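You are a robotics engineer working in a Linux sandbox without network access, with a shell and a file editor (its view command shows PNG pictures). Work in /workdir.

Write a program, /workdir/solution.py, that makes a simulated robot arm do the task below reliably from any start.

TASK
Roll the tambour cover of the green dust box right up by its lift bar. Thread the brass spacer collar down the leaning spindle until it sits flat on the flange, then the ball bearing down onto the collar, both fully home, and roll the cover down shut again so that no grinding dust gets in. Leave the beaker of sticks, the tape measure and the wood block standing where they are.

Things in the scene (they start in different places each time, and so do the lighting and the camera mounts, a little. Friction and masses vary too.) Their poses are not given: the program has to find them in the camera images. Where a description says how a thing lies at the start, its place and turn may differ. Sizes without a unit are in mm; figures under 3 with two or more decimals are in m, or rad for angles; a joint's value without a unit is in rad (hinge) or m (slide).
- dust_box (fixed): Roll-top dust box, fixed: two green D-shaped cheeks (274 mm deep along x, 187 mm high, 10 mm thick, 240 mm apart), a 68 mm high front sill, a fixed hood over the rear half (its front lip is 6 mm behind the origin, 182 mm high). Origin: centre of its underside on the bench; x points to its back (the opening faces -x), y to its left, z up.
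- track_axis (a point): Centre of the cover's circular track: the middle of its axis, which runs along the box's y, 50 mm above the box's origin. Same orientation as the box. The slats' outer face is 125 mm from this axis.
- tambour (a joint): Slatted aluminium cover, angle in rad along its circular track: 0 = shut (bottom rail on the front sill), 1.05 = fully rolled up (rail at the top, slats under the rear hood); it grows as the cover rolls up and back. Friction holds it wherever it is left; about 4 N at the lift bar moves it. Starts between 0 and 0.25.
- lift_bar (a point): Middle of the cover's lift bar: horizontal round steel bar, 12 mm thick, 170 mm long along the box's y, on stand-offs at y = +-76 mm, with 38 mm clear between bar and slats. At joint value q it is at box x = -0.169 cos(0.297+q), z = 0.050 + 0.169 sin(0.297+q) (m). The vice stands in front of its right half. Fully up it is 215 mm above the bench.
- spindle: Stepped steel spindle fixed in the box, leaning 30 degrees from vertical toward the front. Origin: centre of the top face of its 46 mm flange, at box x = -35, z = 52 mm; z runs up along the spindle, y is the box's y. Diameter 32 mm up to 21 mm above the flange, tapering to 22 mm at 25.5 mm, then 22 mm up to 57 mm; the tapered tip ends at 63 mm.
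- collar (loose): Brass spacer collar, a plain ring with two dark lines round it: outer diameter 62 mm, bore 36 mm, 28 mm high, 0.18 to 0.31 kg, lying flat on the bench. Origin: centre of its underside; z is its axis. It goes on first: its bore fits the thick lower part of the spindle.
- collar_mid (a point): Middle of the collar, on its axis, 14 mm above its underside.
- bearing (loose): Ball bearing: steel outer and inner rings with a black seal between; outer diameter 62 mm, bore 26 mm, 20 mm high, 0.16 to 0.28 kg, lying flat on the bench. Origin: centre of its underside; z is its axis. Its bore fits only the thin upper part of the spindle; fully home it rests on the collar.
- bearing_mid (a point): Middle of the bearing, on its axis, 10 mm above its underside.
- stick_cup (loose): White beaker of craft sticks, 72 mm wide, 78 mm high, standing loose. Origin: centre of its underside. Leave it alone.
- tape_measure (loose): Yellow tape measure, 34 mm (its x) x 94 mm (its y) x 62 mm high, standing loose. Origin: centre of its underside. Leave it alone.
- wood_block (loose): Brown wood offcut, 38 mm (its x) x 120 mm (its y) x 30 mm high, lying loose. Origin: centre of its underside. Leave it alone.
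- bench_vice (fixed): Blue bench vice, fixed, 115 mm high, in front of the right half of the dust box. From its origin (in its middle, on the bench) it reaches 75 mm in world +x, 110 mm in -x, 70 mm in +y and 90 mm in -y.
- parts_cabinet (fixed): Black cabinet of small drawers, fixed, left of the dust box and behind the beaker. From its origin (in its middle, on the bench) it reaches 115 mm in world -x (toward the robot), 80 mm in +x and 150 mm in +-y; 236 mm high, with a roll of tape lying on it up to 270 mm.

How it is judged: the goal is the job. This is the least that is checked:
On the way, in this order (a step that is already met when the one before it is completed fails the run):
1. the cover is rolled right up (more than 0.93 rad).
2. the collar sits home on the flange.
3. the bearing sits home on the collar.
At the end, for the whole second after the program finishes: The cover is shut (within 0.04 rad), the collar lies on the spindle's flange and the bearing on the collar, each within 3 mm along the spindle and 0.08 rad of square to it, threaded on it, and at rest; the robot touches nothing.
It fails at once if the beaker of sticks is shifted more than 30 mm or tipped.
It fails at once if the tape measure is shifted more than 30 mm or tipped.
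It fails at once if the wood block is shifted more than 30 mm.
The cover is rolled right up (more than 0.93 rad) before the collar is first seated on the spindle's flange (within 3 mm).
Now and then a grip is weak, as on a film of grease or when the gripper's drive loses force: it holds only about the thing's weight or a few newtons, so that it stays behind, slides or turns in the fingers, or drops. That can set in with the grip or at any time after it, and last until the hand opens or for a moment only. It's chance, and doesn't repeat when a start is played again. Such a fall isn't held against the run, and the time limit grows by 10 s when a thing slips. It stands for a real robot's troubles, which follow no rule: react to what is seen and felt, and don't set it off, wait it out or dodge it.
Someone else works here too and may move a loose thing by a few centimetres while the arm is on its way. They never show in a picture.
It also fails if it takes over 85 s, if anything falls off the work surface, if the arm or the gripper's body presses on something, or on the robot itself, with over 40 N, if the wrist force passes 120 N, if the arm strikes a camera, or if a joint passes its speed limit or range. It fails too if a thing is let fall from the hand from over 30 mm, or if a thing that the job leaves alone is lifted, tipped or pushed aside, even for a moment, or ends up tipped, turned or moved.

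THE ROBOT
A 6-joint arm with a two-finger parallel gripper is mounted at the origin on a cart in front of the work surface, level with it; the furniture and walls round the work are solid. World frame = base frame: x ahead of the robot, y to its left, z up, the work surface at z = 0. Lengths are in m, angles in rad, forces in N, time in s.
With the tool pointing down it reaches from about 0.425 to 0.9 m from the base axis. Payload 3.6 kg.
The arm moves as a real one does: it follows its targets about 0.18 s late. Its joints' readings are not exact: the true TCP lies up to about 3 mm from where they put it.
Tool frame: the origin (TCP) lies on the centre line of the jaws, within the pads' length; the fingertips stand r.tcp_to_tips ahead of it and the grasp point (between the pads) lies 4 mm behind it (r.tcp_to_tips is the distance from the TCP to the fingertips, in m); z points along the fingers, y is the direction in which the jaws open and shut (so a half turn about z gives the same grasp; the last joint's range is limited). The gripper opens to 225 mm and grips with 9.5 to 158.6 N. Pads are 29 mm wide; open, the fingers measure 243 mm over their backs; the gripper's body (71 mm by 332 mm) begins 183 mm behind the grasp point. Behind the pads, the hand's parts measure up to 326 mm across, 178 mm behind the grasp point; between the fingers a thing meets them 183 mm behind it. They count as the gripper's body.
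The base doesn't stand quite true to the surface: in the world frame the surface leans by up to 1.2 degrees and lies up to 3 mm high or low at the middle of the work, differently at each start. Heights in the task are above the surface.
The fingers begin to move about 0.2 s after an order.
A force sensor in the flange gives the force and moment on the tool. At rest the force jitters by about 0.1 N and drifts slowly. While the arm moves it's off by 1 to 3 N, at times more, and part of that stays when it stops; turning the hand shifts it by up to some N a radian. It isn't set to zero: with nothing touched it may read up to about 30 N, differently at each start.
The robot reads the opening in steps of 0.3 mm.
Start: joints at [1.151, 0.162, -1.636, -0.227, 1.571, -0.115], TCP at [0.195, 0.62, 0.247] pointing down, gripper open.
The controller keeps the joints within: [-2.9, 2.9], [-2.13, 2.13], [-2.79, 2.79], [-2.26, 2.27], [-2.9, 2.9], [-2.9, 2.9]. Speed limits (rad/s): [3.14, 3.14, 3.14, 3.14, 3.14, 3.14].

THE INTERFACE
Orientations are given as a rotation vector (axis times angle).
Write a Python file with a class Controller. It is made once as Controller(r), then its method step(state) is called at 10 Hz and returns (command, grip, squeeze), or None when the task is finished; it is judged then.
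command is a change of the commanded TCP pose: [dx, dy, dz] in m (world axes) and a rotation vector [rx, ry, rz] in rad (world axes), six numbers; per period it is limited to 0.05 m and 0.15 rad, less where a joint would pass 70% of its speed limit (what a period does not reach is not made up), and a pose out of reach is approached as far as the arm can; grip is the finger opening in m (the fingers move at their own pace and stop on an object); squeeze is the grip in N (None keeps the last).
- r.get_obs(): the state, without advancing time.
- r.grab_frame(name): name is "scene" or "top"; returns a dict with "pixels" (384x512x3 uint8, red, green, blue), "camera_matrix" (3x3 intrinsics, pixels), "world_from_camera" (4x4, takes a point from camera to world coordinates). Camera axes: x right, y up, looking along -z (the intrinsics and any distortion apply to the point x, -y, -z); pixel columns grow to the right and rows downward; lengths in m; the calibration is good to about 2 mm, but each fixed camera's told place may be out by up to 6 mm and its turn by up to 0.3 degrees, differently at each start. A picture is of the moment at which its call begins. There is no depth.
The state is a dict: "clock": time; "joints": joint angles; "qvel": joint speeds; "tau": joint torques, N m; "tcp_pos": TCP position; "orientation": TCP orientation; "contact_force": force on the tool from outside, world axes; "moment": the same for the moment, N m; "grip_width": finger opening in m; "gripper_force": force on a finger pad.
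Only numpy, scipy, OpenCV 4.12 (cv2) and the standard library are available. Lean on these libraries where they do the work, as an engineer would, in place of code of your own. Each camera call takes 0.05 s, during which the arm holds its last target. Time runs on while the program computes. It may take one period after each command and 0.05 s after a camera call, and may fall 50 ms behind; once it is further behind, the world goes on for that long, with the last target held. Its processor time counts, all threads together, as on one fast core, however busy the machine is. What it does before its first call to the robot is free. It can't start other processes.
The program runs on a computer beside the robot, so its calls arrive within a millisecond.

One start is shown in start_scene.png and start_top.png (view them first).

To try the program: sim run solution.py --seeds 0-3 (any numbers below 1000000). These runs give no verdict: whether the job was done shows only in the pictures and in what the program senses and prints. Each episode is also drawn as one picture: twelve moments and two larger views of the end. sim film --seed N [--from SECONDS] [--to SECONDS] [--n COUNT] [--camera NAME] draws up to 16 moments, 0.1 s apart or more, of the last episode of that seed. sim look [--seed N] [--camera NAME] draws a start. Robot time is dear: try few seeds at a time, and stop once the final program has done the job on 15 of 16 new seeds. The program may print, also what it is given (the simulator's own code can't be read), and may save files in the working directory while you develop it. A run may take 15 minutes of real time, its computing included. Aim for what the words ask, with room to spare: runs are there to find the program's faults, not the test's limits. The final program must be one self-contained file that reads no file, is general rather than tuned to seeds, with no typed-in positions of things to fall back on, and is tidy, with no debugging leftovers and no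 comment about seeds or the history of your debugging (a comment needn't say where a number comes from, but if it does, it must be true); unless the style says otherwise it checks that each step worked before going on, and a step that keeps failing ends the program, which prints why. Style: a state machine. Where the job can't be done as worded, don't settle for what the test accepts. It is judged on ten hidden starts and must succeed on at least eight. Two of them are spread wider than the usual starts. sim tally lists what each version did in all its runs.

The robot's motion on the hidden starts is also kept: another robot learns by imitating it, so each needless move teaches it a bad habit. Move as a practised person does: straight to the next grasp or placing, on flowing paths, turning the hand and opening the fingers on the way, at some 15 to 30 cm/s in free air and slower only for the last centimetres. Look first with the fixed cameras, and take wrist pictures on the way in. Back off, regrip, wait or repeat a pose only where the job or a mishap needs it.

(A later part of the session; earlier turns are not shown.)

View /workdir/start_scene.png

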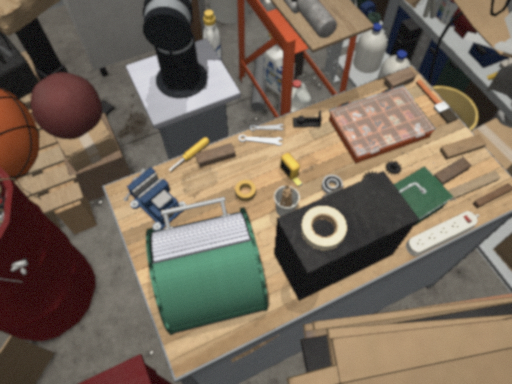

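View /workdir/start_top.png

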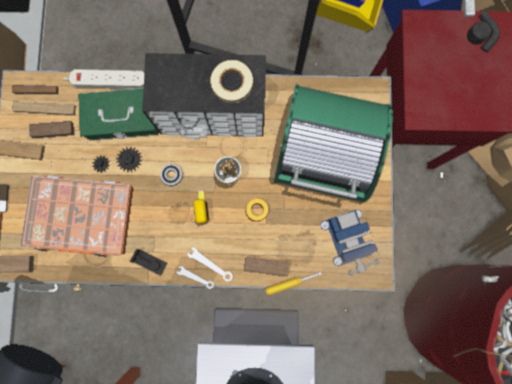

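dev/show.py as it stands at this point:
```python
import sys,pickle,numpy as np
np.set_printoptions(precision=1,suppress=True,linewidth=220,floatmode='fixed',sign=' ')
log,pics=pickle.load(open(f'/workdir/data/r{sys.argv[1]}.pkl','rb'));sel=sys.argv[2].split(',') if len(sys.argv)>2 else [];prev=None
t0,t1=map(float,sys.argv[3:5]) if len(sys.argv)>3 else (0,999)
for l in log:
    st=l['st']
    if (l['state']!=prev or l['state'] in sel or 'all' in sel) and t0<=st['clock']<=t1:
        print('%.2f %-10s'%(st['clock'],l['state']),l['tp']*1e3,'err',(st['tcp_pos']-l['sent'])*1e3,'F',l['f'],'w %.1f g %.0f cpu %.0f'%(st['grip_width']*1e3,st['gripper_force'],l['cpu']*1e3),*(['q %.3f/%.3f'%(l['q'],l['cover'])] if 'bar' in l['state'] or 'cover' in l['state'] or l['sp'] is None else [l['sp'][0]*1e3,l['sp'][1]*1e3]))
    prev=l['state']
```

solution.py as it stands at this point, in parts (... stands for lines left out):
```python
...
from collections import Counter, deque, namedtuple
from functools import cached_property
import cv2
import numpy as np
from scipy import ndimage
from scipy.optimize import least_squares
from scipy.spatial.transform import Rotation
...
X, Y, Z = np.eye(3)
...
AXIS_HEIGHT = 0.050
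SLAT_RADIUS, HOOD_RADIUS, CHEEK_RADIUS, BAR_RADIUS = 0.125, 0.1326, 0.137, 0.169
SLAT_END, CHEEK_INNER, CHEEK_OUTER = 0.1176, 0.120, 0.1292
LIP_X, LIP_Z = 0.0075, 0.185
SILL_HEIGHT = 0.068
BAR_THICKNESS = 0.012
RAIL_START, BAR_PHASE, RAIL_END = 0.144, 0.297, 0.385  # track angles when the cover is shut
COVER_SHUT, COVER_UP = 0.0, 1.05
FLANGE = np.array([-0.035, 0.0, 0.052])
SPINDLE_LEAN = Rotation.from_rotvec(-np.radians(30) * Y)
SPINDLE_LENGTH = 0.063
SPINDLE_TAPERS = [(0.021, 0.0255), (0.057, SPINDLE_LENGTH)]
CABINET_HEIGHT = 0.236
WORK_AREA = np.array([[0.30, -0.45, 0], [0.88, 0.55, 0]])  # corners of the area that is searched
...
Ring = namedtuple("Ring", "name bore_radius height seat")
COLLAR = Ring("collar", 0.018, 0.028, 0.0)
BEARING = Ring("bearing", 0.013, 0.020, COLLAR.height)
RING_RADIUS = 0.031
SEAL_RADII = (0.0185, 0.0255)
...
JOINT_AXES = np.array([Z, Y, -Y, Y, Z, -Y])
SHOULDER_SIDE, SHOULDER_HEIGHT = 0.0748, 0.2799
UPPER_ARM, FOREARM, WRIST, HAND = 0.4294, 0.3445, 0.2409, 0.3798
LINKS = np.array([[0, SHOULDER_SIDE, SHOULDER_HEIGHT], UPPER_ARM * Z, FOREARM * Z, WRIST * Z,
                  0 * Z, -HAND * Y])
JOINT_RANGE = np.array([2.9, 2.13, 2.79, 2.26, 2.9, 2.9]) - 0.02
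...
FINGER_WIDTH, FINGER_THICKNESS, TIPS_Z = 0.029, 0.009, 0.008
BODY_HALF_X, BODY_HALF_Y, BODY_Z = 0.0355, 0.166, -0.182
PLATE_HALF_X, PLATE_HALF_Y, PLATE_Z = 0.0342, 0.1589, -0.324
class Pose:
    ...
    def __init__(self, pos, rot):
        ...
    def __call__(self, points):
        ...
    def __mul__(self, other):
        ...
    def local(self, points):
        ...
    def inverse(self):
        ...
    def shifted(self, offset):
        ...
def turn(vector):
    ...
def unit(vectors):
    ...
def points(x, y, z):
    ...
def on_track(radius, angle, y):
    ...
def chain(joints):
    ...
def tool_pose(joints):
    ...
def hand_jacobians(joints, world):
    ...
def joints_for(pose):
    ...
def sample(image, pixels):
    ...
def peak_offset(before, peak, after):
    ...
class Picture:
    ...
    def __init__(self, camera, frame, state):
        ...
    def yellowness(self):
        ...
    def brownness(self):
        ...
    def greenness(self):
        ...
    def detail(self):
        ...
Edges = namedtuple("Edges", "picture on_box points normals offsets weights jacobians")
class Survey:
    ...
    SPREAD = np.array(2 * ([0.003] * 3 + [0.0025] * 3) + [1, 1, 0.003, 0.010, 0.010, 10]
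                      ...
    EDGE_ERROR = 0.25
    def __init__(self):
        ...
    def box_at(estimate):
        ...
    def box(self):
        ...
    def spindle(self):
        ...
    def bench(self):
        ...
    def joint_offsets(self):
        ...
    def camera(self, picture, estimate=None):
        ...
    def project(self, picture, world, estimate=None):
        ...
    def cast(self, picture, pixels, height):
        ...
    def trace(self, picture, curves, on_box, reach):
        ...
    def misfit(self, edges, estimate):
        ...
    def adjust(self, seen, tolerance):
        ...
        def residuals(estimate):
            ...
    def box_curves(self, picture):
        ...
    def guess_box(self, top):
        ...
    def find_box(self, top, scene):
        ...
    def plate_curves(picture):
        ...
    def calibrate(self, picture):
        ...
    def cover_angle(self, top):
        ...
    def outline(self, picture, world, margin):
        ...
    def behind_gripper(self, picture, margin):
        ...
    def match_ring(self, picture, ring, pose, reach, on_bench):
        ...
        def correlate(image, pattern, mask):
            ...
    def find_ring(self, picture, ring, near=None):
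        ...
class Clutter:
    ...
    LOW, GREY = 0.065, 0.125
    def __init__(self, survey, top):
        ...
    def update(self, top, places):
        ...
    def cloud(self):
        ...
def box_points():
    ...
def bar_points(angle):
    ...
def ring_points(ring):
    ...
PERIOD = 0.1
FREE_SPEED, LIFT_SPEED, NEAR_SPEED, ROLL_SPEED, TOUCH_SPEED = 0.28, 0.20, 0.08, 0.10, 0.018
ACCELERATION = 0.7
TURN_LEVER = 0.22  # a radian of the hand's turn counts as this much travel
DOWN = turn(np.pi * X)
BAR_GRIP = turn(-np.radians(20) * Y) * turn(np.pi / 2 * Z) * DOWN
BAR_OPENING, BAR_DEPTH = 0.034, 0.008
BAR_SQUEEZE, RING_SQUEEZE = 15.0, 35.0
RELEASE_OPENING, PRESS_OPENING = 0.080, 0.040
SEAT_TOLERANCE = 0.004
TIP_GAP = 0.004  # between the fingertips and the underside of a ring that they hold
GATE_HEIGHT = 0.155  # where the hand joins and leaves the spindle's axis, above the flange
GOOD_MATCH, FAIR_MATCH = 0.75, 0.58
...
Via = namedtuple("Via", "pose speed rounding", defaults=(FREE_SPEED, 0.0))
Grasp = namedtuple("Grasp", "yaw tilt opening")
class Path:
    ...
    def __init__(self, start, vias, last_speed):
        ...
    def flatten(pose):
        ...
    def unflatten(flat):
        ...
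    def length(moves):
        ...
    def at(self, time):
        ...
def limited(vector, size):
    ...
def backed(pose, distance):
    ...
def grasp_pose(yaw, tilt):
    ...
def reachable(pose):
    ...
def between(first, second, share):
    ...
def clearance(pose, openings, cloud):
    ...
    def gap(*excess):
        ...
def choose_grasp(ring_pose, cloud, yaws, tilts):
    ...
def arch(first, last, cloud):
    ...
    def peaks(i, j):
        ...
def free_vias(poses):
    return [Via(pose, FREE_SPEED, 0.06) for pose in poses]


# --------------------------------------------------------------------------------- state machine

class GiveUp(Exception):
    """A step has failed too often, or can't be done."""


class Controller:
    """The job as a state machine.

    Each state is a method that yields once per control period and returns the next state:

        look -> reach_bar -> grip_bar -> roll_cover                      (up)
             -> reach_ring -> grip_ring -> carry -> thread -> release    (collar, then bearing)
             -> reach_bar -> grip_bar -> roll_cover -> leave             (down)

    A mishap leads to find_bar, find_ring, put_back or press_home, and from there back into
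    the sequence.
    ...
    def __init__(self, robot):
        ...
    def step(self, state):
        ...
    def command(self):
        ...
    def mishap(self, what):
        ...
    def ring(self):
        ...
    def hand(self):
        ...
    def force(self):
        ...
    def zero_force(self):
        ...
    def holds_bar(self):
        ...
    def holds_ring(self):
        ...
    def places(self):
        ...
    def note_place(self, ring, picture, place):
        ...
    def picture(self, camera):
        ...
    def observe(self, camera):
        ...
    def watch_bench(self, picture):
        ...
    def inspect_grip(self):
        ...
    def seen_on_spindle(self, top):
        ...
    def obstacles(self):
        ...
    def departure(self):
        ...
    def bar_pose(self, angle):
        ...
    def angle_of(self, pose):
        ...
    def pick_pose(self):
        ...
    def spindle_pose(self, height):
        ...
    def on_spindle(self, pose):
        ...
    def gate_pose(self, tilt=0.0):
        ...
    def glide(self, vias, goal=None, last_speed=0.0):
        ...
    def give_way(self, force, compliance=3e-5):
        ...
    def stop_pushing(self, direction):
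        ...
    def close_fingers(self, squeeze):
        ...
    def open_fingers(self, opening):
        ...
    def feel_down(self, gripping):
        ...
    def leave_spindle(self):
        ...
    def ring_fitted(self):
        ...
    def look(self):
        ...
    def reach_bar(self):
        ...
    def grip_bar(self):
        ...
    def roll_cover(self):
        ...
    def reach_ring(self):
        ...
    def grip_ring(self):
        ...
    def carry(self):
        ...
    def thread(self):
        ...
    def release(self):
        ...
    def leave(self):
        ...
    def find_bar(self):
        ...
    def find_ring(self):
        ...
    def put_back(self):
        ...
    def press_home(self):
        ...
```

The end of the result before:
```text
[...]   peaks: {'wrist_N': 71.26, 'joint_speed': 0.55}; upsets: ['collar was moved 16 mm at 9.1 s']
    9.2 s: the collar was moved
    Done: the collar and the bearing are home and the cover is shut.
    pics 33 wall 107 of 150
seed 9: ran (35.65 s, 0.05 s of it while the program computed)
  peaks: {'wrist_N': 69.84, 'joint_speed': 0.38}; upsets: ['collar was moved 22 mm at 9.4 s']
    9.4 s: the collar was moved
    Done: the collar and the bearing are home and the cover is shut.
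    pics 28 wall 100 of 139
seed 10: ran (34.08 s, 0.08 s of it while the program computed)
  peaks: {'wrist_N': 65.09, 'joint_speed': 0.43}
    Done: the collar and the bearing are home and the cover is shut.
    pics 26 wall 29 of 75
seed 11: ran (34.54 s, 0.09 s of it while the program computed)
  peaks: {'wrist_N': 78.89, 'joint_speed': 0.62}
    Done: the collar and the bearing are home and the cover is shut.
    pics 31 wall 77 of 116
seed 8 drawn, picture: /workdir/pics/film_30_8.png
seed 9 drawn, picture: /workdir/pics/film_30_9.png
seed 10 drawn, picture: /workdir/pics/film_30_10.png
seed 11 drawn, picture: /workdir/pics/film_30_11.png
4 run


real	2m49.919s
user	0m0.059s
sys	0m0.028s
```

```bash
cd /workdir; cat > dev/summ.py <<'E'
import sys,pickle,itertools;sys.path.insert(0,'/workdir')
from solution import *
rows=[]
for s in sys.argv[1:]:
    log,pics=pickle.load(open(f'/workdir/data/r{s}.pkl','rb'));o=[]
    gs=[(k,list(g)) for k,g in itertools.groupby(log,lambda l:l['state'])]
    for i,(k,g) in enumerate(gs):
        x='%s:%.0f'%(''.join(w[:2] for w in k.split('_')),max(np.linalg.norm(l['f']) for l in g))
        if k=='release': x+='(%.1f,%.1f,%.1f|%.1f)'%(*(g[0]['sp'][1]*1e3),g[0]['held'][0]*1e3)
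        if k=='roll_cover': x+='(%.3f)'%g[-1]['q']
        o.append(x)
    print(s,*o)
    S=Survey();ims=[]
    sel=[p for p in pics if p[0]=='release'][-2:]
    for tag,c,st,f,est,n,held in sel+[p for p in pics if p[0]=='END']:
        S.estimate=est;p=Picture(c,f,st);Zm=3.4 if tag!='END' else 1.5;c0=S.project(p,S.spindle(.04*Z))-100/Zm
        v=cv2.warpAffine(f['pixels'][...,::-1].copy(),np.array([[Zm,0,-Zm*c0[0]],[0,Zm,-Zm*c0[1]]],float),(200,200),flags=cv2.INTER_CUBIC)
        if tag=='END': t='q=%.2f'%S.cover_angle(p)
        else:
            r=COLLAR if n==2 else BEARING;a,b=S.match_ring(p,r,backed(S.spindle,-r.seat),(.02,.012),False);t='%.2f %.1f'%(a,b[0]*1e3)
        cv2.putText(v,s+' '+t,(4,16),0,.55,(0,0,255),2);ims.append(v)
    rows.append(np.hstack(ims+[np.zeros((200,200,3),np.uint8)]*(3-len(ims))))
rows+=[rows[0]*0]*(-len(rows)%3)
cv2.imwrite('/workdir/pics/summ.png',np.vstack([np.hstack(rows[i:i+3]) for i in range(0,len(rows),3)]))
E
python3 dev/summ.py 8 9 10 11; python3 dev/show.py 11 grip_bar,roll_cover,thread,release | cut -c1-170;  python3 dev/show.py 9 all 8.8 11.6 | cut -c1-120
```

View /workdir/pics/summ.png

```text
8 reba:4 grba:14 roco:45(1.044) reri:8 grri:3 ca:9 th:1 re:43(0.5,0.4,0.1|-1.3) reri:13 grri:2 ca:8 th:1 re:72(1.9,0.1,28.3|-0.9) reba:22 grba:25 roco:40(-0.016) le:4
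9 reba:3 grba:43 roco:46(1.041) reri:3 grri:3 ca:9 th:1 re:72(2.2,-0.2,-0.5|-2.2) reri:24 grri:3 ca:7 th:1 re:58(1.1,0.2,27.6|-0.5) reba:19 grba:16 roco:33(-0.016) le:3
10 reba:3 grba:43 roco:43(1.035) reri:9 grri:2 ca:7 th:2 re:37(0.6,0.3,0.3|-0.1) reri:12 grri:2 ca:6 th:2 re:67(1.6,0.7,28.1|0.1) reba:22 grba:4 roco:33(-0.019) le:4
11 reba:4 grba:24 roco:44(1.040) reri:15 grri:2 ca:8 th:28 re:82(-3.3,0.5,-0.6|-1.6) reri:26 grri:3 ca:8 th:7 re:75(2.0,-1.0,29.8|-4.2) reba:24 grba:43 roco:35(-0.025) le:4
0.00 reach_bar  [ 199.8  608.2  245.1] err [-4.9 11.7  1.0] F [ 0.0  0.0  0.0] w 224.9 g 0 cpu 265 q -0.007/0.015
4.19 grip_bar   [ 544.3 -123.2   91.4] err [-1.5 -1.4 10.7] F [-1.0  1.1 -3.4] w 34.1 g 0 cpu 1 q 0.072/0.015
4.29 grip_bar   [ 544.3 -123.2   91.4] err [-0.3 -1.4  6.3] F [-0.5  1.5 -3.4] w 34.1 g 0 cpu 0 q 0.050/0.015
4.39 grip_bar   [ 544.3 -123.2   91.4] err [ 0.1 -0.9  3.6] F [-0.0  1.4 -2.3] w 34.1 g 0 cpu 0 q 0.036/0.015
4.49 grip_bar   [ 544.3 -123.2   91.4] err [ 0.2 -0.6  2.2] F [ 0.2  0.8 -2.3] w 25.8 g 0 cpu 0 q 0.028/0.015
4.59 grip_bar   [ 543.8 -123.1   91.6] err [ 0.5 -0.5  1.1] F [-20.5   7.5  10.4] w 12.7 g 12 cpu 0 q 0.023/0.015
4.69 grip_bar   [ 543.7 -123.0   91.6] err [-0.3 -0.2  0.0] F [-10.6   2.6   1.7] w 11.4 g 15 cpu 0 q 0.015/0.015
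4.79 roll_cover [ 544.2 -123.2   94.1] err [-0.7 -0.1 -2.4] F [-10.4   2.6   2.1] w 11.4 g 15 cpu 0 q 0.016/0.015
4.89 roll_cover [ 545.5 -123.6   98.9] err [-2.0  0.3 -7.2] F [-10.5   2.5   1.9] w 11.4 g 15 cpu 0 q 0.016/0.015
4.99 roll_cover [ 548.7 -124.6  105.7] err [ -5.5   1.5 -13.8] F [ 19.4  -8.1 -14.1] w 11.4 g 15 cpu 0 q 0.016/0.015
5.09 roll_cover [ 553.4 -126.2  114.5] err [ -9.6   2.8 -19.8] F [ 33.9 -11.3 -21.0] w 11.6 g 15 cpu 0 q 0.033/0.015
5.19 roll_cover [ 558.7 -127.9  123.0] err [-13.2   4.0 -23.8] F [ 29.2  -8.6 -20.0] w 11.4 g 15 cpu 0 q 0.061/0.015
5.29 roll_cover [ 564.0 -129.5  131.4] err [-16.2   5.0 -26.7] F [ 10.7  -1.8 -12.4] w 11.4 g 15 cpu 0 q 0.097/0.015
5.39 roll_cover [ 569.0 -131.1  139.9] err [-18.6   5.7 -29.3] F [-15.5   9.8   0.8] w 11.4 g 15 cpu 0 q 0.135/0.015
5.49 roll_cover [ 573.9 -132.7  148.3] err [-20.4   6.2 -31.3] F [-34.3  17.7  10.6] w 11.9 g 15 cpu 0 q 0.178/0.015
5.59 roll_cover [ 579.4 -134.5  156.3] err [-20.8   6.3 -31.2] F [-35.5  18.5  14.6] w 14.4 g 15 cpu 0 q 0.235/0.015
5.69 roll_cover [ 585.2 -136.4  164.0] err [-21.1   6.5 -30.0] F [-36.5  18.2  17.2] w 16.1 g 15 cpu 0 q 0.298/0.015
5.79 roll_cover [ 592.3 -138.7  170.7] err [-22.0   6.5 -27.8] F [-2.0  2.6 -5.4] w 11.4 g 14 cpu 0 q 0.364/0.015
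5.89 roll_cover [ 599.7 -141.1  176.9] err [-22.7   6.7 -25.7] F [-0.3  5.9 -5.8] w 11.4 g 15 cpu 0 q 0.429/0.015
5.99 roll_cover [ 607.3 -143.5  182.9] err [-23.7   7.0 -24.4] F [-9.0  7.5  1.5] w 11.4 g 15 cpu 0 q 0.488/0.015
6.09 roll_cover [ 615.2 -146.1  188.4] err [-24.3   7.1 -23.0] F [-9.8  5.5  3.6] w 11.4 g 15 cpu 0 q 0.550/0.015
6.19 roll_cover [ 623.7 -148.8  193.0] err [-25.3   7.4 -21.0] F [ 0.2  2.7 -7.7] w 11.4 g 15 cpu 2 q 0.612/0.015
6.29 roll_cover [ 632.8 -151.7  196.5] err [-26.9   8.1 -17.6] F [ 14.8  -5.7 -31.8] w 11.4 g 15 cpu 0 q 0.673/0.015
6.39 roll_cover [ 642.0 -154.7  199.6] err [-27.9   8.4 -14.7] F [  7.7  -2.6 -25.1] w 11.4 g 15 cpu 0 q 0.736/0.015
6.49 roll_cover [ 649.3 -157.1  201.8] err [-25.9   7.8 -11.5] F [ -0.5   0.3 -14.5] w 11.4 g 15 cpu 0 q 0.802/0.015
6.59 roll_cover [ 653.7 -158.5  203.0] err [-20.3   6.0  -7.5] F [ -0.2   1.5 -10.0] w 11.4 g 15 cpu 1 q 0.872/0.015
6.69 roll_cover [ 656.4 -159.4  203.5] err [-14.0   3.9  -4.0] F [-0.7 -0.2 -9.4] w 11.4 g 15 cpu 0 q 0.933/0.015
6.79 roll_cover [ 658.2 -159.9  203.8] err [-9.1  2.3 -1.8] F [-0.9 -1.8 -9.5] w 11.4 g 15 cpu 1 q 0.976/0.015
6.89 roll_cover [ 659.9 -160.5  204.1] err [-6.3  1.5 -0.6] F [-1.9 -2.3 -6.9] w 11.4 g 15 cpu 0 q 1.005/0.015
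6.99 roll_cover [ 660.5 -160.7  204.1] err [-4.0  0.8  0.2] F [-3.2 -3.1 -5.7] w 11.4 g 15 cpu 1 q 1.024/0.015
7.09 roll_cover [ 658.4 -160.0  203.6] err [ 0.1 -0.6  1.2] F [-29.4   5.2  11.3] w 11.4 g 15 cpu 0 q 1.037/1.050
7.19 roll_cover [ 658.4 -160.0  203.6] err [ 0.5 -0.7  1.2] F [-39.4   8.1  16.8] w 11.9 g 15 cpu 0 q 1.039/1.050
7.29 roll_cover [ 658.4 -160.0  203.6] err [ 0.5 -0.7  1.2] F [-39.9   8.0  16.8] w 11.9 g 15 cpu 1 q 1.039/1.050
7.39 roll_cover [ 658.4 -160.0  203.6] err [ 0.6 -0.5  1.3] F [-1.6  1.7 -1.7] w 20.5 g 0 cpu 0 q 1.040/1.050
7.49 reach_ring [ 657.2 -159.6  207.0] err [ 1.8 -0.8 -2.1] F [13.2 -2.4 -6.4] w 31.3 g 0 cpu 27 q 1.040/1.050
11.49 grip_ring  [ 663.4  119.3    8.0] err [-0.2  0.4  5.6] F [-0.5 -0.0 -1.4] w 101.9 g 0 cpu 0 q -0.487/1.050
12.19 carry      [ 662.9  119.4   13.6] err [ 0.7  0.3 -5.0] F [-0.2  0.3 -1.1] w 62.3 g 35 cpu 11 [-97.2 267.7   2.6] [-99.2 268.2  -2.0]
15.04 thread     [ 623.7 -148.1  118.0] err [-5.5  1.2  8.6] F [-0.1 -1.1 -1.5] w 62.3 g 35 cpu 13 [  0.0   0.0  67.0] [-4.2 -0.5 74.6]
15.19 thread     [ 624.6 -148.4  116.5] err [-1.7 -0.3  6.7] F [-0.5  0.4 -0.1] w 62.3 g 35 cpu 0 [  0.0   0.0  65.2] [-3.3 -0.7 67.9]
15.29 thread     [ 625.4 -148.7  114.9] err [-1.1 -0.5  8.1] F [-0.3  0.0  0.6] w 62.3 g 35 cpu 0 [-0.0  0.0 63.4] [-3.5 -0.7 65.9]
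15.39 thread     [ 625.4 -148.7  114.9] err [-0.7 -0.7  5.6] F [-0.7  0.6  0.1] w 62.3 g 35 cpu 0 [-0.0  0.0 63.4] [-4.5 -0.7 63.5]
15.49 thread     [ 626.3 -149.0  113.4] err [-0.6 -0.5  5.9] F [-0.2 -0.0 -0.2] w 62.3 g 35 cpu 0 [-0.0  0.0 61.6] [-5.8 -0.4 60.9]
15.59 thread     [ 627.2 -149.3  111.8] err [-0.4  0.0  7.5] F [ 0.1  0.0  0.7] w 62.3 g 35 cpu 0 [-0.0  0.0 59.8] [-6.5  0.2 59.4]
15.69 thread     [ 628.0 -149.6  110.3] err [-0.3  0.4  8.5] F [ 0.7 -0.3  1.3] w 62.3 g 35 cpu 0 [-0.0  0.0 58.0] [-7.4  0.6 57.4]
15.79 thread     [ 630.9 -150.5  106.3] err [-0.9  0.8 13.8] F [ 4.7 -1.8  5.5] w 62.3 g 35 cpu 1 [ 0.6 -0.0 53.0] [-7.6  0.9 55.4]
15.89 thread     [ 634.1 -151.6  102.4] err [-2.1  1.3 17.5] F [ 7.7 -2.7  9.7] w 62.3 g 35 cpu 0 [ 1.6 -0.0 48.0] [-7.8  1.0 52.9]
15.99 thread     [ 637.4 -152.7   98.6] err [-2.6  1.5 19.5] F [12.8 -3.3 12.8] w 62.3 g 35 cpu 0 [  2.6   0.0  43.0] [-7.9  1.1 48.8]
16.09 thread     [ 640.5 -153.6   95.1] err [-2.5  1.4 20.1] F [15.9 -3.1 15.7] w 62.3 g 35 cpu 0 [  3.6   0.1  38.3] [-7.9  1.2 43.6]
16.19 thread     [ 643.2 -154.4   92.3] err [-2.1  1.3 18.7] F [17.9 -4.0 18.4] w 62.3 g 35 cpu 2 [  4.6   0.2  34.5] [-7.9  1.3 38.0]
16.29 thread     [ 646.0 -155.3   89.3] err [-1.8  1.3 17.8] F [19.8 -5.2 19.2] w 62.3 g 35 cpu 1 [  5.6   0.2  30.3] [-8.0  1.5 32.4]
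16.39 thread     [ 647.5 -155.7   88.4] err [-1.4  1.3 13.3] F [19.2 -4.0 18.5] w 62.3 g 35 cpu 0 [  6.6   0.3  28.8] [-8.0  1.7 27.4]
16.49 thread     [ 647.5 -155.8   90.5] err [-0.4  1.2  4.7] F [ 4.1 -3.1 27.4] w 62.3 g 35 cpu 0 [  7.6   0.2  30.6] [-7.7  1.6 23.2]
16.59 thread     [ 646.7 -155.8   93.6] err [ 0.1  0.9 -4.4] F [ 1.2 -3.0 20.2] w 62.3 g 35 cpu 0 [ 8.5 -0.0 33.7] [-7.2  1.3 20.7]
16.69 thread     [ 646.4 -155.9   95.3] err [-0.1  1.0 -8.1] F [-1.6 -1.9 15.9] w 62.3 g 35 cpu 0 [ 9.1 -0.2 35.2] [-6.7  1.1 20.5]
16.79 thread     [ 648.8 -156.7   91.0] err [-0.8  1.2  0.6] F [-1.0 -0.7  1.6] w 62.3 g 35 cpu 0 [ 9.1 -0.2 30.2] [-6.0  1.2 21.2]
16.89 thread     [ 649.7 -157.0   89.4] err [-0.4  1.1  6.0] F [ 0.2  0.4  2.3] w 62.3 g 35 cpu 1 [ 9.1 -0.2 28.4] [-3.9  1.1 23.1]
16.99 thread     [ 650.5 -157.2   87.8] err [-1.1  1.3  7.8] F [-1.7  0.6 -0.8] w 62.3 g 35 cpu 0 [ 9.1 -0.2 26.6] [-4.9  1.1 22.5]
17.09 thread     [ 651.4 -157.5   86.3] err [-0.4  1.0 10.3] F [ 0.0  0.2  1.1] w 62.3 g 35 cpu 1 [ 9.1 -0.2 24.8] [-4.0  1.1 21.8]
17.19 thread     [ 654.0 -158.6   82.2] err [-1.2  1.3 14.4] F [ 2.9 -3.1  4.2] w 62.3 g 35 cpu 1 [ 9.5 -0.4 19.8] [-4.4  1.0 19.4]
17.29 thread     [ 657.2 -159.8   78.4] err [-2.6  1.7 16.7] F [ 7.6 -3.9 10.8] w 62.3 g 35 cpu 0 [10.5 -0.5 14.8] [-4.4  0.8 16.5]
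17.39 thread     [ 659.8 -160.7   75.8] err [-3.1  1.7 15.9] F [13.0 -5.5 16.3] w 62.3 g 35 cpu 0 [11.4 -0.6 11.2] [-4.3  0.7 12.3]
17.49 thread     [ 662.3 -161.5   73.2] err [-3.0  1.7 14.3] F [16.3 -5.1 18.3] w 62.3 g 35 cpu 0 [12.4 -0.6  7.7] [-4.0  0.7  7.4]
17.59 thread     [ 665.0 -162.3   70.3] err [-3.3  1.6 13.6] F [15.6 -3.4 16.9] w 62.3 g 35 cpu 0 [13.4 -0.5  3.7] [-3.7  0.6  2.9]
17.69 release    [ 666.9 -162.9   67.0] err [-2.4  1.2 15.9] F [-39.0  14.0  64.5] w 62.3 g 35 cpu 0 [13.4 -0.5 -0.1] [-3.3  0.5 -0.6]
17.79 release    [ 666.9 -162.9   67.0] err [-0.5  0.6 13.8] F [-42.9  13.8  68.7] w 62.3 g 35 cpu 0 [13.4 -0.5 -0.1] [-2.7  0.5 -3.4]
17.89 release    [ 666.9 -162.9   67.0] err [ 1.6 -0.1 10.8] F [-39.6  12.0  68.6] w 62.0 g 35 cpu 0 [13.4 -0.5 -0.1] [-2.3  0.5 -7.0]
17.99 release    [ 666.9 -162.9   67.0] err [ 0.6  0.3  4.4] F [-0.1 -0.7  0.7] w 70.6 g 0 cpu 0 [13.4 -0.5 -0.1] [ -6.6   0.6 -12.0]
18.09 reach_ring [ 663.7 -161.7   68.1] err [ 5.7 -1.4  4.9] F [ 13.2  -3.8 -21.5] w 78.7 g 0 cpu 83 [11.2 -0.9  2.6] [ -7.0   0.2 -13.5]
21.09 grip_ring  [463.4 -67.7   5.2] err [ 3.0 -0.7  7.9] F [ 0.3  0.1 -2.5] w 101.9 g 0 cpu 0 [-216.8   26.5   63.9] [-210.0   26.7   69.1]
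21.79 carry      [463.4 -67.6   8.9] err [ 3.0 -0.8 -1.8] F [-1.2  0.5  0.7] w 62.3 g 35 cpu 8 [-213.0   26.5   67.2] [-211.1   26.7   64.0]
23.84 thread     [ 629.0 -148.8  115.7] err [-7.2  0.9  8.5] F [ 0.1 -0.4 -0.4] w 62.3 g 35 cpu 13 [-0.0 -0.0 65.2] [-1.8 -1.4 76.2]
23.99 thread     [ 629.9 -149.1  114.2] err [-2.6 -0.2  5.3] F [ 0.0 -0.3  0.1] w 62.3 g 35 cpu 0 [-0.0 -0.0 63.4] [ 0.7 -1.0 69.2]
24.09 thread     [ 630.8 -149.4  112.6] err [-1.1 -0.4  5.6] F [ 0.0 -0.1  0.5] w 62.3 g 35 cpu 0 [-0.0 -0.0 61.6] [ 2.1 -0.7 66.9]
24.19 thread     [ 631.6 -149.7  111.1] err [-0.3 -0.5  5.8] F [-0.0  0.1  0.6] w 62.3 g 35 cpu 0 [-0.0 -0.0 59.8] [ 2.9 -0.6 64.8]
24.29 thread     [ 632.5 -150.0  109.5] err [ 0.1 -0.5  5.8] F [-0.7 -0.7  0.5] w 62.3 g 35 cpu 0 [-0.0 -0.0 58.0] [ 3.3 -0.5 62.9]
24.39 thread     [ 633.4 -150.3  108.0] err [ 0.3 -0.5  5.8] F [-0.5  0.2  0.4] w 62.3 g 35 cpu 1 [-0.0 -0.0 56.2] [ 3.4 -0.4 61.0]
24.49 thread     [ 634.0 -150.5  106.4] err [ 0.3 -0.6  5.5] F [-5.9  2.0  2.7] w 62.3 g 35 cpu 1 [-0.3  0.0 54.5] [ 3.1 -0.5 59.0]
24.59 thread     [ 636.1 -151.2  101.9] err [-1.3 -0.0  7.9] F [-4.5  1.4 -0.8] w 62.3 g 35 cpu 0 [-0.5 -0.0 49.5] [ 2.5 -0.5 56.9]
24.69 thread     [ 638.1 -151.9   97.4] err [-2.5  0.4 10.6] F [-6.7  1.2 -0.8] w 62.3 g 35 cpu 0 [-1.0 -0.1 44.5] [ 2.3 -0.5 54.9]
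24.79 thread     [ 640.2 -152.7   92.9] err [-3.1  0.6 12.1] F [-5.7  1.0  0.0] w 62.3 g 35 cpu 0 [-1.4 -0.1 39.5] [ 2.1 -0.6 51.5]
24.89 thread     [ 642.4 -153.4   88.4] err [-3.3  0.6 12.7] F [-4.8  1.3 -0.8] w 62.3 g 35 cpu 0 [-1.7 -0.1 34.5] [ 2.0 -0.6 47.2]
24.99 thread     [ 644.5 -154.1   83.9] err [-3.2  0.5 13.1] F [-5.1  1.0 -1.1] w 62.3 g 35 cpu 0 [-2.0 -0.2 29.5] [ 1.9 -0.7 42.5]
25.09 thread     [ 645.1 -154.4   82.2] err [-1.6 -0.1 10.6] F [-4.0  0.5 -1.4] w 62.3 g 35 cpu 0 [-2.3 -0.2 27.7] [ 1.9 -0.8 37.6]
25.19 thread     [ 645.9 -154.7   80.6] err [-0.2 -0.6  8.2] F [-2.4 -0.3 -0.7] w 62.3 g 35 cpu 1 [-2.4 -0.3 25.9] [ 1.9 -0.9 32.9]
25.29 release    [ 643.7 -154.0   84.5] err [ 3.5 -1.9  1.7] F [-25.5   7.6  21.8] w 62.3 g 35 cpu 0 [-2.4 -0.3 30.3] [ 2.0 -1.0 29.8]
25.39 release    [ 643.7 -154.0   84.5] err [ 4.0 -2.1  1.5] F [-59.3  19.4  41.6] w 62.3 g 35 cpu 0 [-2.4 -0.3 30.3] [ 2.4 -1.0 29.4]
25.49 release    [ 643.7 -154.0   84.5] err [ 4.1 -2.1  1.6] F [-59.0  19.5  40.1] w 62.3 g 35 cpu 0 [-2.4 -0.3 30.3] [ 2.5 -1.0 29.4]
25.59 release    [ 643.7 -154.0   84.5] err [ 4.2 -2.1  1.6] F [-0.4 -1.0  3.3] w 70.6 g 0 cpu 0 [-2.4 -0.3 30.3] [ 2.6 -0.9 29.3]
25.69 reach_bar  [ 642.5 -153.5   87.8] err [ 5.4 -2.5 -1.8] F [ 19.6  -6.5 -12.4] w 78.7 g 0 cpu 12 q 0.430/1.050
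28.44 grip_bar   [ 661.9 -159.2  202.3] err [ 1.2 -0.2 11.2] F [ 2.0  1.5 -2.9] w 34.1 g 0 cpu 0 q 1.070/1.050
28.54 grip_bar   [ 661.9 -159.2  202.3] err [ 2.3 -0.7  5.5] F [ 1.8  1.7 -1.5] w 34.1 g 0 cpu 0 q 1.070/1.050
28.64 grip_bar   [ 661.9 -159.2  202.3] err [ 2.8 -0.9  3.2] F [ 1.7  1.1 -1.3] w 34.1 g 0 cpu 0 q 1.071/1.050
28.74 grip_bar   [ 661.9 -159.2  202.3] err [ 3.0 -1.0  2.5] F [ 2.1  0.8 -1.1] w 25.8 g 0 cpu 0 q 1.071/1.050
28.84 grip_bar   [ 661.1 -158.9  202.7] err [ 3.1 -1.0  0.9] F [-34.5  12.9  17.4] w 15.5 g 15 cpu 0 q 1.065/1.050
28.94 grip_bar   [ 660.2 -158.6  203.2] err [ 3.5 -1.2 -0.1] F [-35.7  12.6  19.7] w 14.1 g 15 cpu 0 q 1.062/1.050
29.04 grip_bar   [ 659.4 -158.2  203.6] err [ 3.8 -1.3 -1.2] F [-34.7  12.6  16.9] w 12.7 g 15 cpu 1 q 1.058/1.050
29.14 grip_bar   [ 658.7 -158.0  203.9] err [ 3.9 -1.3 -2.3] F [-26.8  10.2  14.7] w 11.1 g 14 cpu 1 q 1.053/1.050
29.24 roll_cover [ 656.3 -157.2  203.9] err [ 6.3 -2.1 -2.4] F [-22.2   8.7  18.1] w 11.1 g 14 cpu 0 q 1.053/1.050
29.34 roll_cover [ 651.7 -155.7  202.6] err [10.5 -3.5 -0.9] F [ 5.1 -0.5 -0.3] w 10.8 g 15 cpu 2 q 1.051/1.050
29.44 roll_cover [ 645.0 -153.6  200.0] err [15.2 -4.9  1.2] F [ 7.2 -3.6 -8.6] w 10.8 g 15 cpu 0 q 1.038/1.050
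29.54 roll_cover [ 636.2 -150.7  196.2] err [19.9 -6.4  3.8] F [ 6.9 -4.0 -6.8] w 10.8 g 15 cpu 0 q 1.011/1.050
29.64 roll_cover [ 627.6 -147.9  191.8] err [23.2 -7.5  6.6] F [ 7.2 -4.7 -7.4] w 11.1 g 15 cpu 0 q 0.977/1.050
29.74 roll_cover [ 619.2 -145.2  187.0] err [24.6 -7.9  9.1] F [ 5.5 -6.3 -4.6] w 11.1 g 15 cpu 0 q 0.931/1.050
29.84 roll_cover [ 611.1 -142.6  181.8] err [25.0 -7.9 11.2] F [ 3.9 -7.3  0.5] w 11.1 g 15 cpu 0 q 0.879/1.050
29.94 roll_cover [ 603.2 -140.1  176.1] err [24.8 -7.6 13.1] F [ 2.0 -6.2  2.1] w 11.1 g 15 cpu 0 q 0.824/1.050
30.04 roll_cover [ 595.7 -137.7  170.0] err [24.2 -7.0 14.4] F [ 2.8 -6.8  1.1] w 11.1 g 15 cpu 0 q 0.766/1.050
30.14 roll_cover [ 588.6 -135.4  163.3] err [23.3 -6.6 15.7] F [ 4.2 -3.7 -0.6] w 11.1 g 15 cpu 2 q 0.706/1.050
30.24 roll_cover [ 581.9 -133.3  156.2] err [22.1 -6.2 16.7] F [ 6.3 -2.8 -2.0] w 11.1 g 15 cpu 1 q 0.645/1.050
30.34 roll_cover [ 575.7 -131.3  148.6] err [21.0 -5.7 18.1] F [ 6.4 -2.7 -2.4] w 11.1 g 15 cpu 0 q 0.586/1.050
30.44 roll_cover [ 570.2 -129.5  140.3] err [19.3 -5.2 20.7] F [ 18.8  -4.8 -17.6] w 11.1 g 15 cpu 0 q 0.530/1.050
30.54 roll_cover [ 565.4 -128.0  131.4] err [17.7 -4.7 23.7] F [ 26.6  -5.9 -22.0] w 11.4 g 15 cpu 1 q 0.477/1.050
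30.64 roll_cover [ 560.6 -126.5  122.7] err [17.4 -4.6 26.0] F [ 9.4 -0.5 -3.9] w 11.4 g 15 cpu 0 q 0.428/1.050
30.74 roll_cover [ 555.7 -124.9  114.2] err [17.2 -4.5 27.1] F [-10.0   4.9  12.4] w 11.1 g 15 cpu 0 q 0.374/1.050
30.84 roll_cover [ 551.2 -123.5  105.5] err [16.2 -4.2 26.7] F [-18.9   7.2  15.8] w 11.1 g 14 cpu 0 q 0.310/1.050
30.94 roll_cover [ 548.0 -122.5   98.5] err [14.1 -3.5 24.6] F [-13.0   5.6   9.1] w 10.8 g 14 cpu 0 q 0.247/1.050
31.04 roll_cover [ 546.4 -122.0   94.1] err [11.4 -2.7 20.7] F [-3.6  2.3  4.2] w 10.8 g 14 cpu 1 q 0.190/1.050
31.14 roll_cover [ 545.6 -121.7   91.4] err [ 8.8 -1.8 16.2] F [ 3.7  1.1  0.4] w 10.8 g 15 cpu 1 q 0.142/1.050
31.24 roll_cover [ 545.1 -121.6   89.7] err [ 6.9 -1.3 12.5] F [ 5.9  0.3 -1.2] w 10.8 g 15 cpu 0 q 0.106/1.050
31.34 roll_cover [ 544.8 -121.5   87.9] err [ 5.7 -0.9 10.0] F [ 6.9 -0.1 -0.4] w 10.8 g 15 cpu 1 q 0.079/1.050
31.44 roll_cover [ 544.4 -121.3   86.1] err [ 4.9 -0.6  8.3] F [ 5.4  1.7 -0.7] w 10.8 g 15 cpu 0 q 0.057/1.050
31.54 roll_cover [ 543.9 -121.2   84.4] err [ 4.5 -0.5  7.3] F [ 4.0  4.0  0.9] w 10.8 g 15 cpu 0 q 0.039/1.050
31.64 roll_cover [ 543.5 -121.1   82.7] err [ 4.3 -0.5  6.6] F [ 3.5  5.6  1.0] w 10.8 g 15 cpu 1 q 0.025/1.050
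31.74 roll_cover [ 543.0 -120.9   80.9] err [ 4.1 -0.4  6.3] F [ 3.1  6.9  1.3] w 10.8 g 15 cpu 0 q 0.012/1.050
31.84 roll_cover [ 542.9 -120.9   80.5] err [ 3.7 -0.3  4.9] F [ 2.6  6.8  1.5] w 10.8 g 15 cpu 0 q 0.000/1.050
31.94 roll_cover [ 542.9 -120.9   80.5] err [ 3.3 -0.2  3.2] F [ 2.8  6.5  0.9] w 10.5 g 15 cpu 0 q -0.010/1.050
32.04 roll_cover [ 544.0 -121.2   84.5] err [ 2.2  0.1 -1.1] F [-7.1  9.9 14.8] w 10.5 g 15 cpu 1 q -0.012/0.000
32.14 roll_cover [ 544.0 -121.2   84.5] err [ 2.2  0.1 -1.2] F [-8.0 10.1 15.1] w 10.5 g 15 cpu 1 q -0.013/0.000
32.24 roll_cover [ 544.0 -121.2   84.5] err [ 2.0  0.2 -1.1] F [ 16.4   1.0   4.1] w 10.5 g 15 cpu 0 q -0.013/0.000
32.34 roll_cover [ 544.0 -121.2   84.5] err [ 0.0  0.7 -2.8] F [ 1.0  0.4 -1.2] w 19.1 g 0 cpu 0 q -0.025/0.000
32.44 leave      [ 542.7 -120.8   88.2] err [ 0.4  0.5 -6.8] F [ 1.3  0.7 -0.8] w 30.7 g 0 cpu 1 [-90.0  -4.1  87.7] [-93.3  -3.4  81.7]
8.80 reach_ring [562.9 -22.3 215.5] err [ 44.8 -59.6  29.7] F [ 0.3  0.3  0.4] w 55.1 g 0 cpu 2 q 0.726/1.050
8.90 reach_ring [548.5  -0.7 205.1] err [ 44.7 -59.0  31.5] F [ 2.2 -0.2 -0.9] w 68.7 g 0 cpu 0 q 0.647/1.050
9.00 reach_ring [ 534.0   20.9  194.7] err [ 44.6 -58.6  32.0] F [-1.0 -0.9 -0.6] w 82.3 g 0 cpu 1 q 0.567/1.050
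9.10 reach_ring [ 519.7   42.2  183.6] err [ 44.5 -58.1  32.9] F [-2.1 -1.5 -0.9] w 95.6 g 0 cpu 2 q 0.489/1.050
9.20 reach_ring [ 506.3   62.2  169.2] err [ 43.5 -56.3  36.9] F [ 0.2  0.2  0.2] w 101.1 g 0 cpu 82 q 0.414/1.050
9.35 reach_ring [ 495.0   80.5  149.6] err [ 36.4 -46.9  42.8] F [ 0.6 -0.1  0.2] w 101.9 g 0 cpu 1 q 0.322/1.050
9.45 reach_ring [ 494.5   81.9  142.0] err [ 26.4 -32.9  40.6] F [-0.2 -1.1  0.0] w 101.9 g 0 cpu 88 q 0.265/1.050
9.65 reach_ring [ 491.0   83.9  136.9] err [ 10.7 -10.1  22.5] F [-0.7  1.3 -0.2] w 101.9 g 0 cpu 2 q 0.151/1.050
9.75 reach_ring [ 484.8   87.4  128.2] err [ 14.6 -10.0  24.8] F [ 0.5  0.2  0.5] w 101.9 g 0 cpu 19 q 0.126/1.050
9.90 reach_ring [ 477.8   91.5  118.1] err [ 17.9 -10.9  26.8] F [ 1.1 -1.0  0.8] w 101.9 g 0 cpu 1 q 0.094/1.050
10.00 reach_ring [ 470.8   95.5  108.1] err [ 21.2 -12.4  30.6] F [-0.5  0.3 -0.3] w 101.9 g 0 cpu 47 q 0.067/1.050
10.15 reach_ring [ 463.8   99.1   96.6] err [ 20.6 -11.6  30.8] F [-1.3 -0.1 -0.9] w 101.9 g 0 cpu 1 q 0.019/1.050
10.25 reach_ring [ 459.3  101.6   81.1] err [ 20.1 -10.8  38.4] F [ 0.7  0.1  0.0] w 101.9 g 0 cpu 19 q -0.013/1.050
10.40 reach_ring [ 458.0  102.1   62.9] err [13.2 -6.8 42.8] F [ 0.4 -0.0  0.3] w 101.9 g 0 cpu 1 q -0.067/1.050
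10.50 reach_ring [ 457.9  102.0   49.7] err [ 9.9 -4.4 44.9] F [-1.5 -0.3  0.5] w 101.9 g 0 cpu 39 q -0.106/1.050
10.65 reach_ring [ 457.9  101.8   41.2] err [ 6.1 -2.8 33.0] F [-0.2 -0.3 -1.9] w 101.9 g 0 cpu 0 q -0.178/1.050
10.75 reach_ring [ 457.8  101.8   33.2] err [ 5.7 -2.4 29.7] F [-0.4 -0.2  0.2] w 101.9 g 0 cpu 19 q -0.217/1.050
10.90 reach_ring [ 457.8  101.7   25.2] err [ 5.3 -2.1 24.5] F [ 0.7 -0.7  0.3] w 101.9 g 0 cpu 1 q -0.262/1.050
11.00 reach_ring [ 457.7  101.6   17.2] err [ 5.6 -2.1 25.6] F [ 0.2 -0.2  0.4] w 101.9 g 0 cpu 0 q -0.286/1.050
11.10 reach_ring [ 457.6  101.6   11.2] err [ 5.6 -2.0 23.9] F [-0.4  1.1  1.4] w 101.9 g 0 cpu 2 q -0.312/1.050
11.20 reach_ring [ 457.6  101.6    9.6] err [ 5.6 -1.9 17.6] F [ 0.3 -0.8 -0.5] w 101.9 g 0 cpu 1 q -0.339/1.050
11.30 grip_ring  [ 457.6  101.6    9.6] err [ 5.3 -1.9 10.8] F [ 0.4 -0.4 -0.3] w 101.9 g 0 cpu 1 q -0.363/1.050
11.40 grip_ring  [ 457.6  101.6    9.6] err [ 4.0 -1.2  5.9] F [ 0.1 -0.7 -0.7] w 101.9 g 0 cpu 0 q -0.379/1.050
11.50 grip_ring  [ 457.6  101.6    9.6] err [ 2.5 -0.8  3.1] F [-0.2 -0.8 -0.0] w 101.9 g 0 cpu 0 q -0.389/1.050
11.60 grip_ring  [ 457.6  101.6    9.6] err [ 1.5 -0.5  1.8] F [-0.7 -0.5  0.0] w 93.6 g 0 cpu 0 q -0.393/1.050
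```

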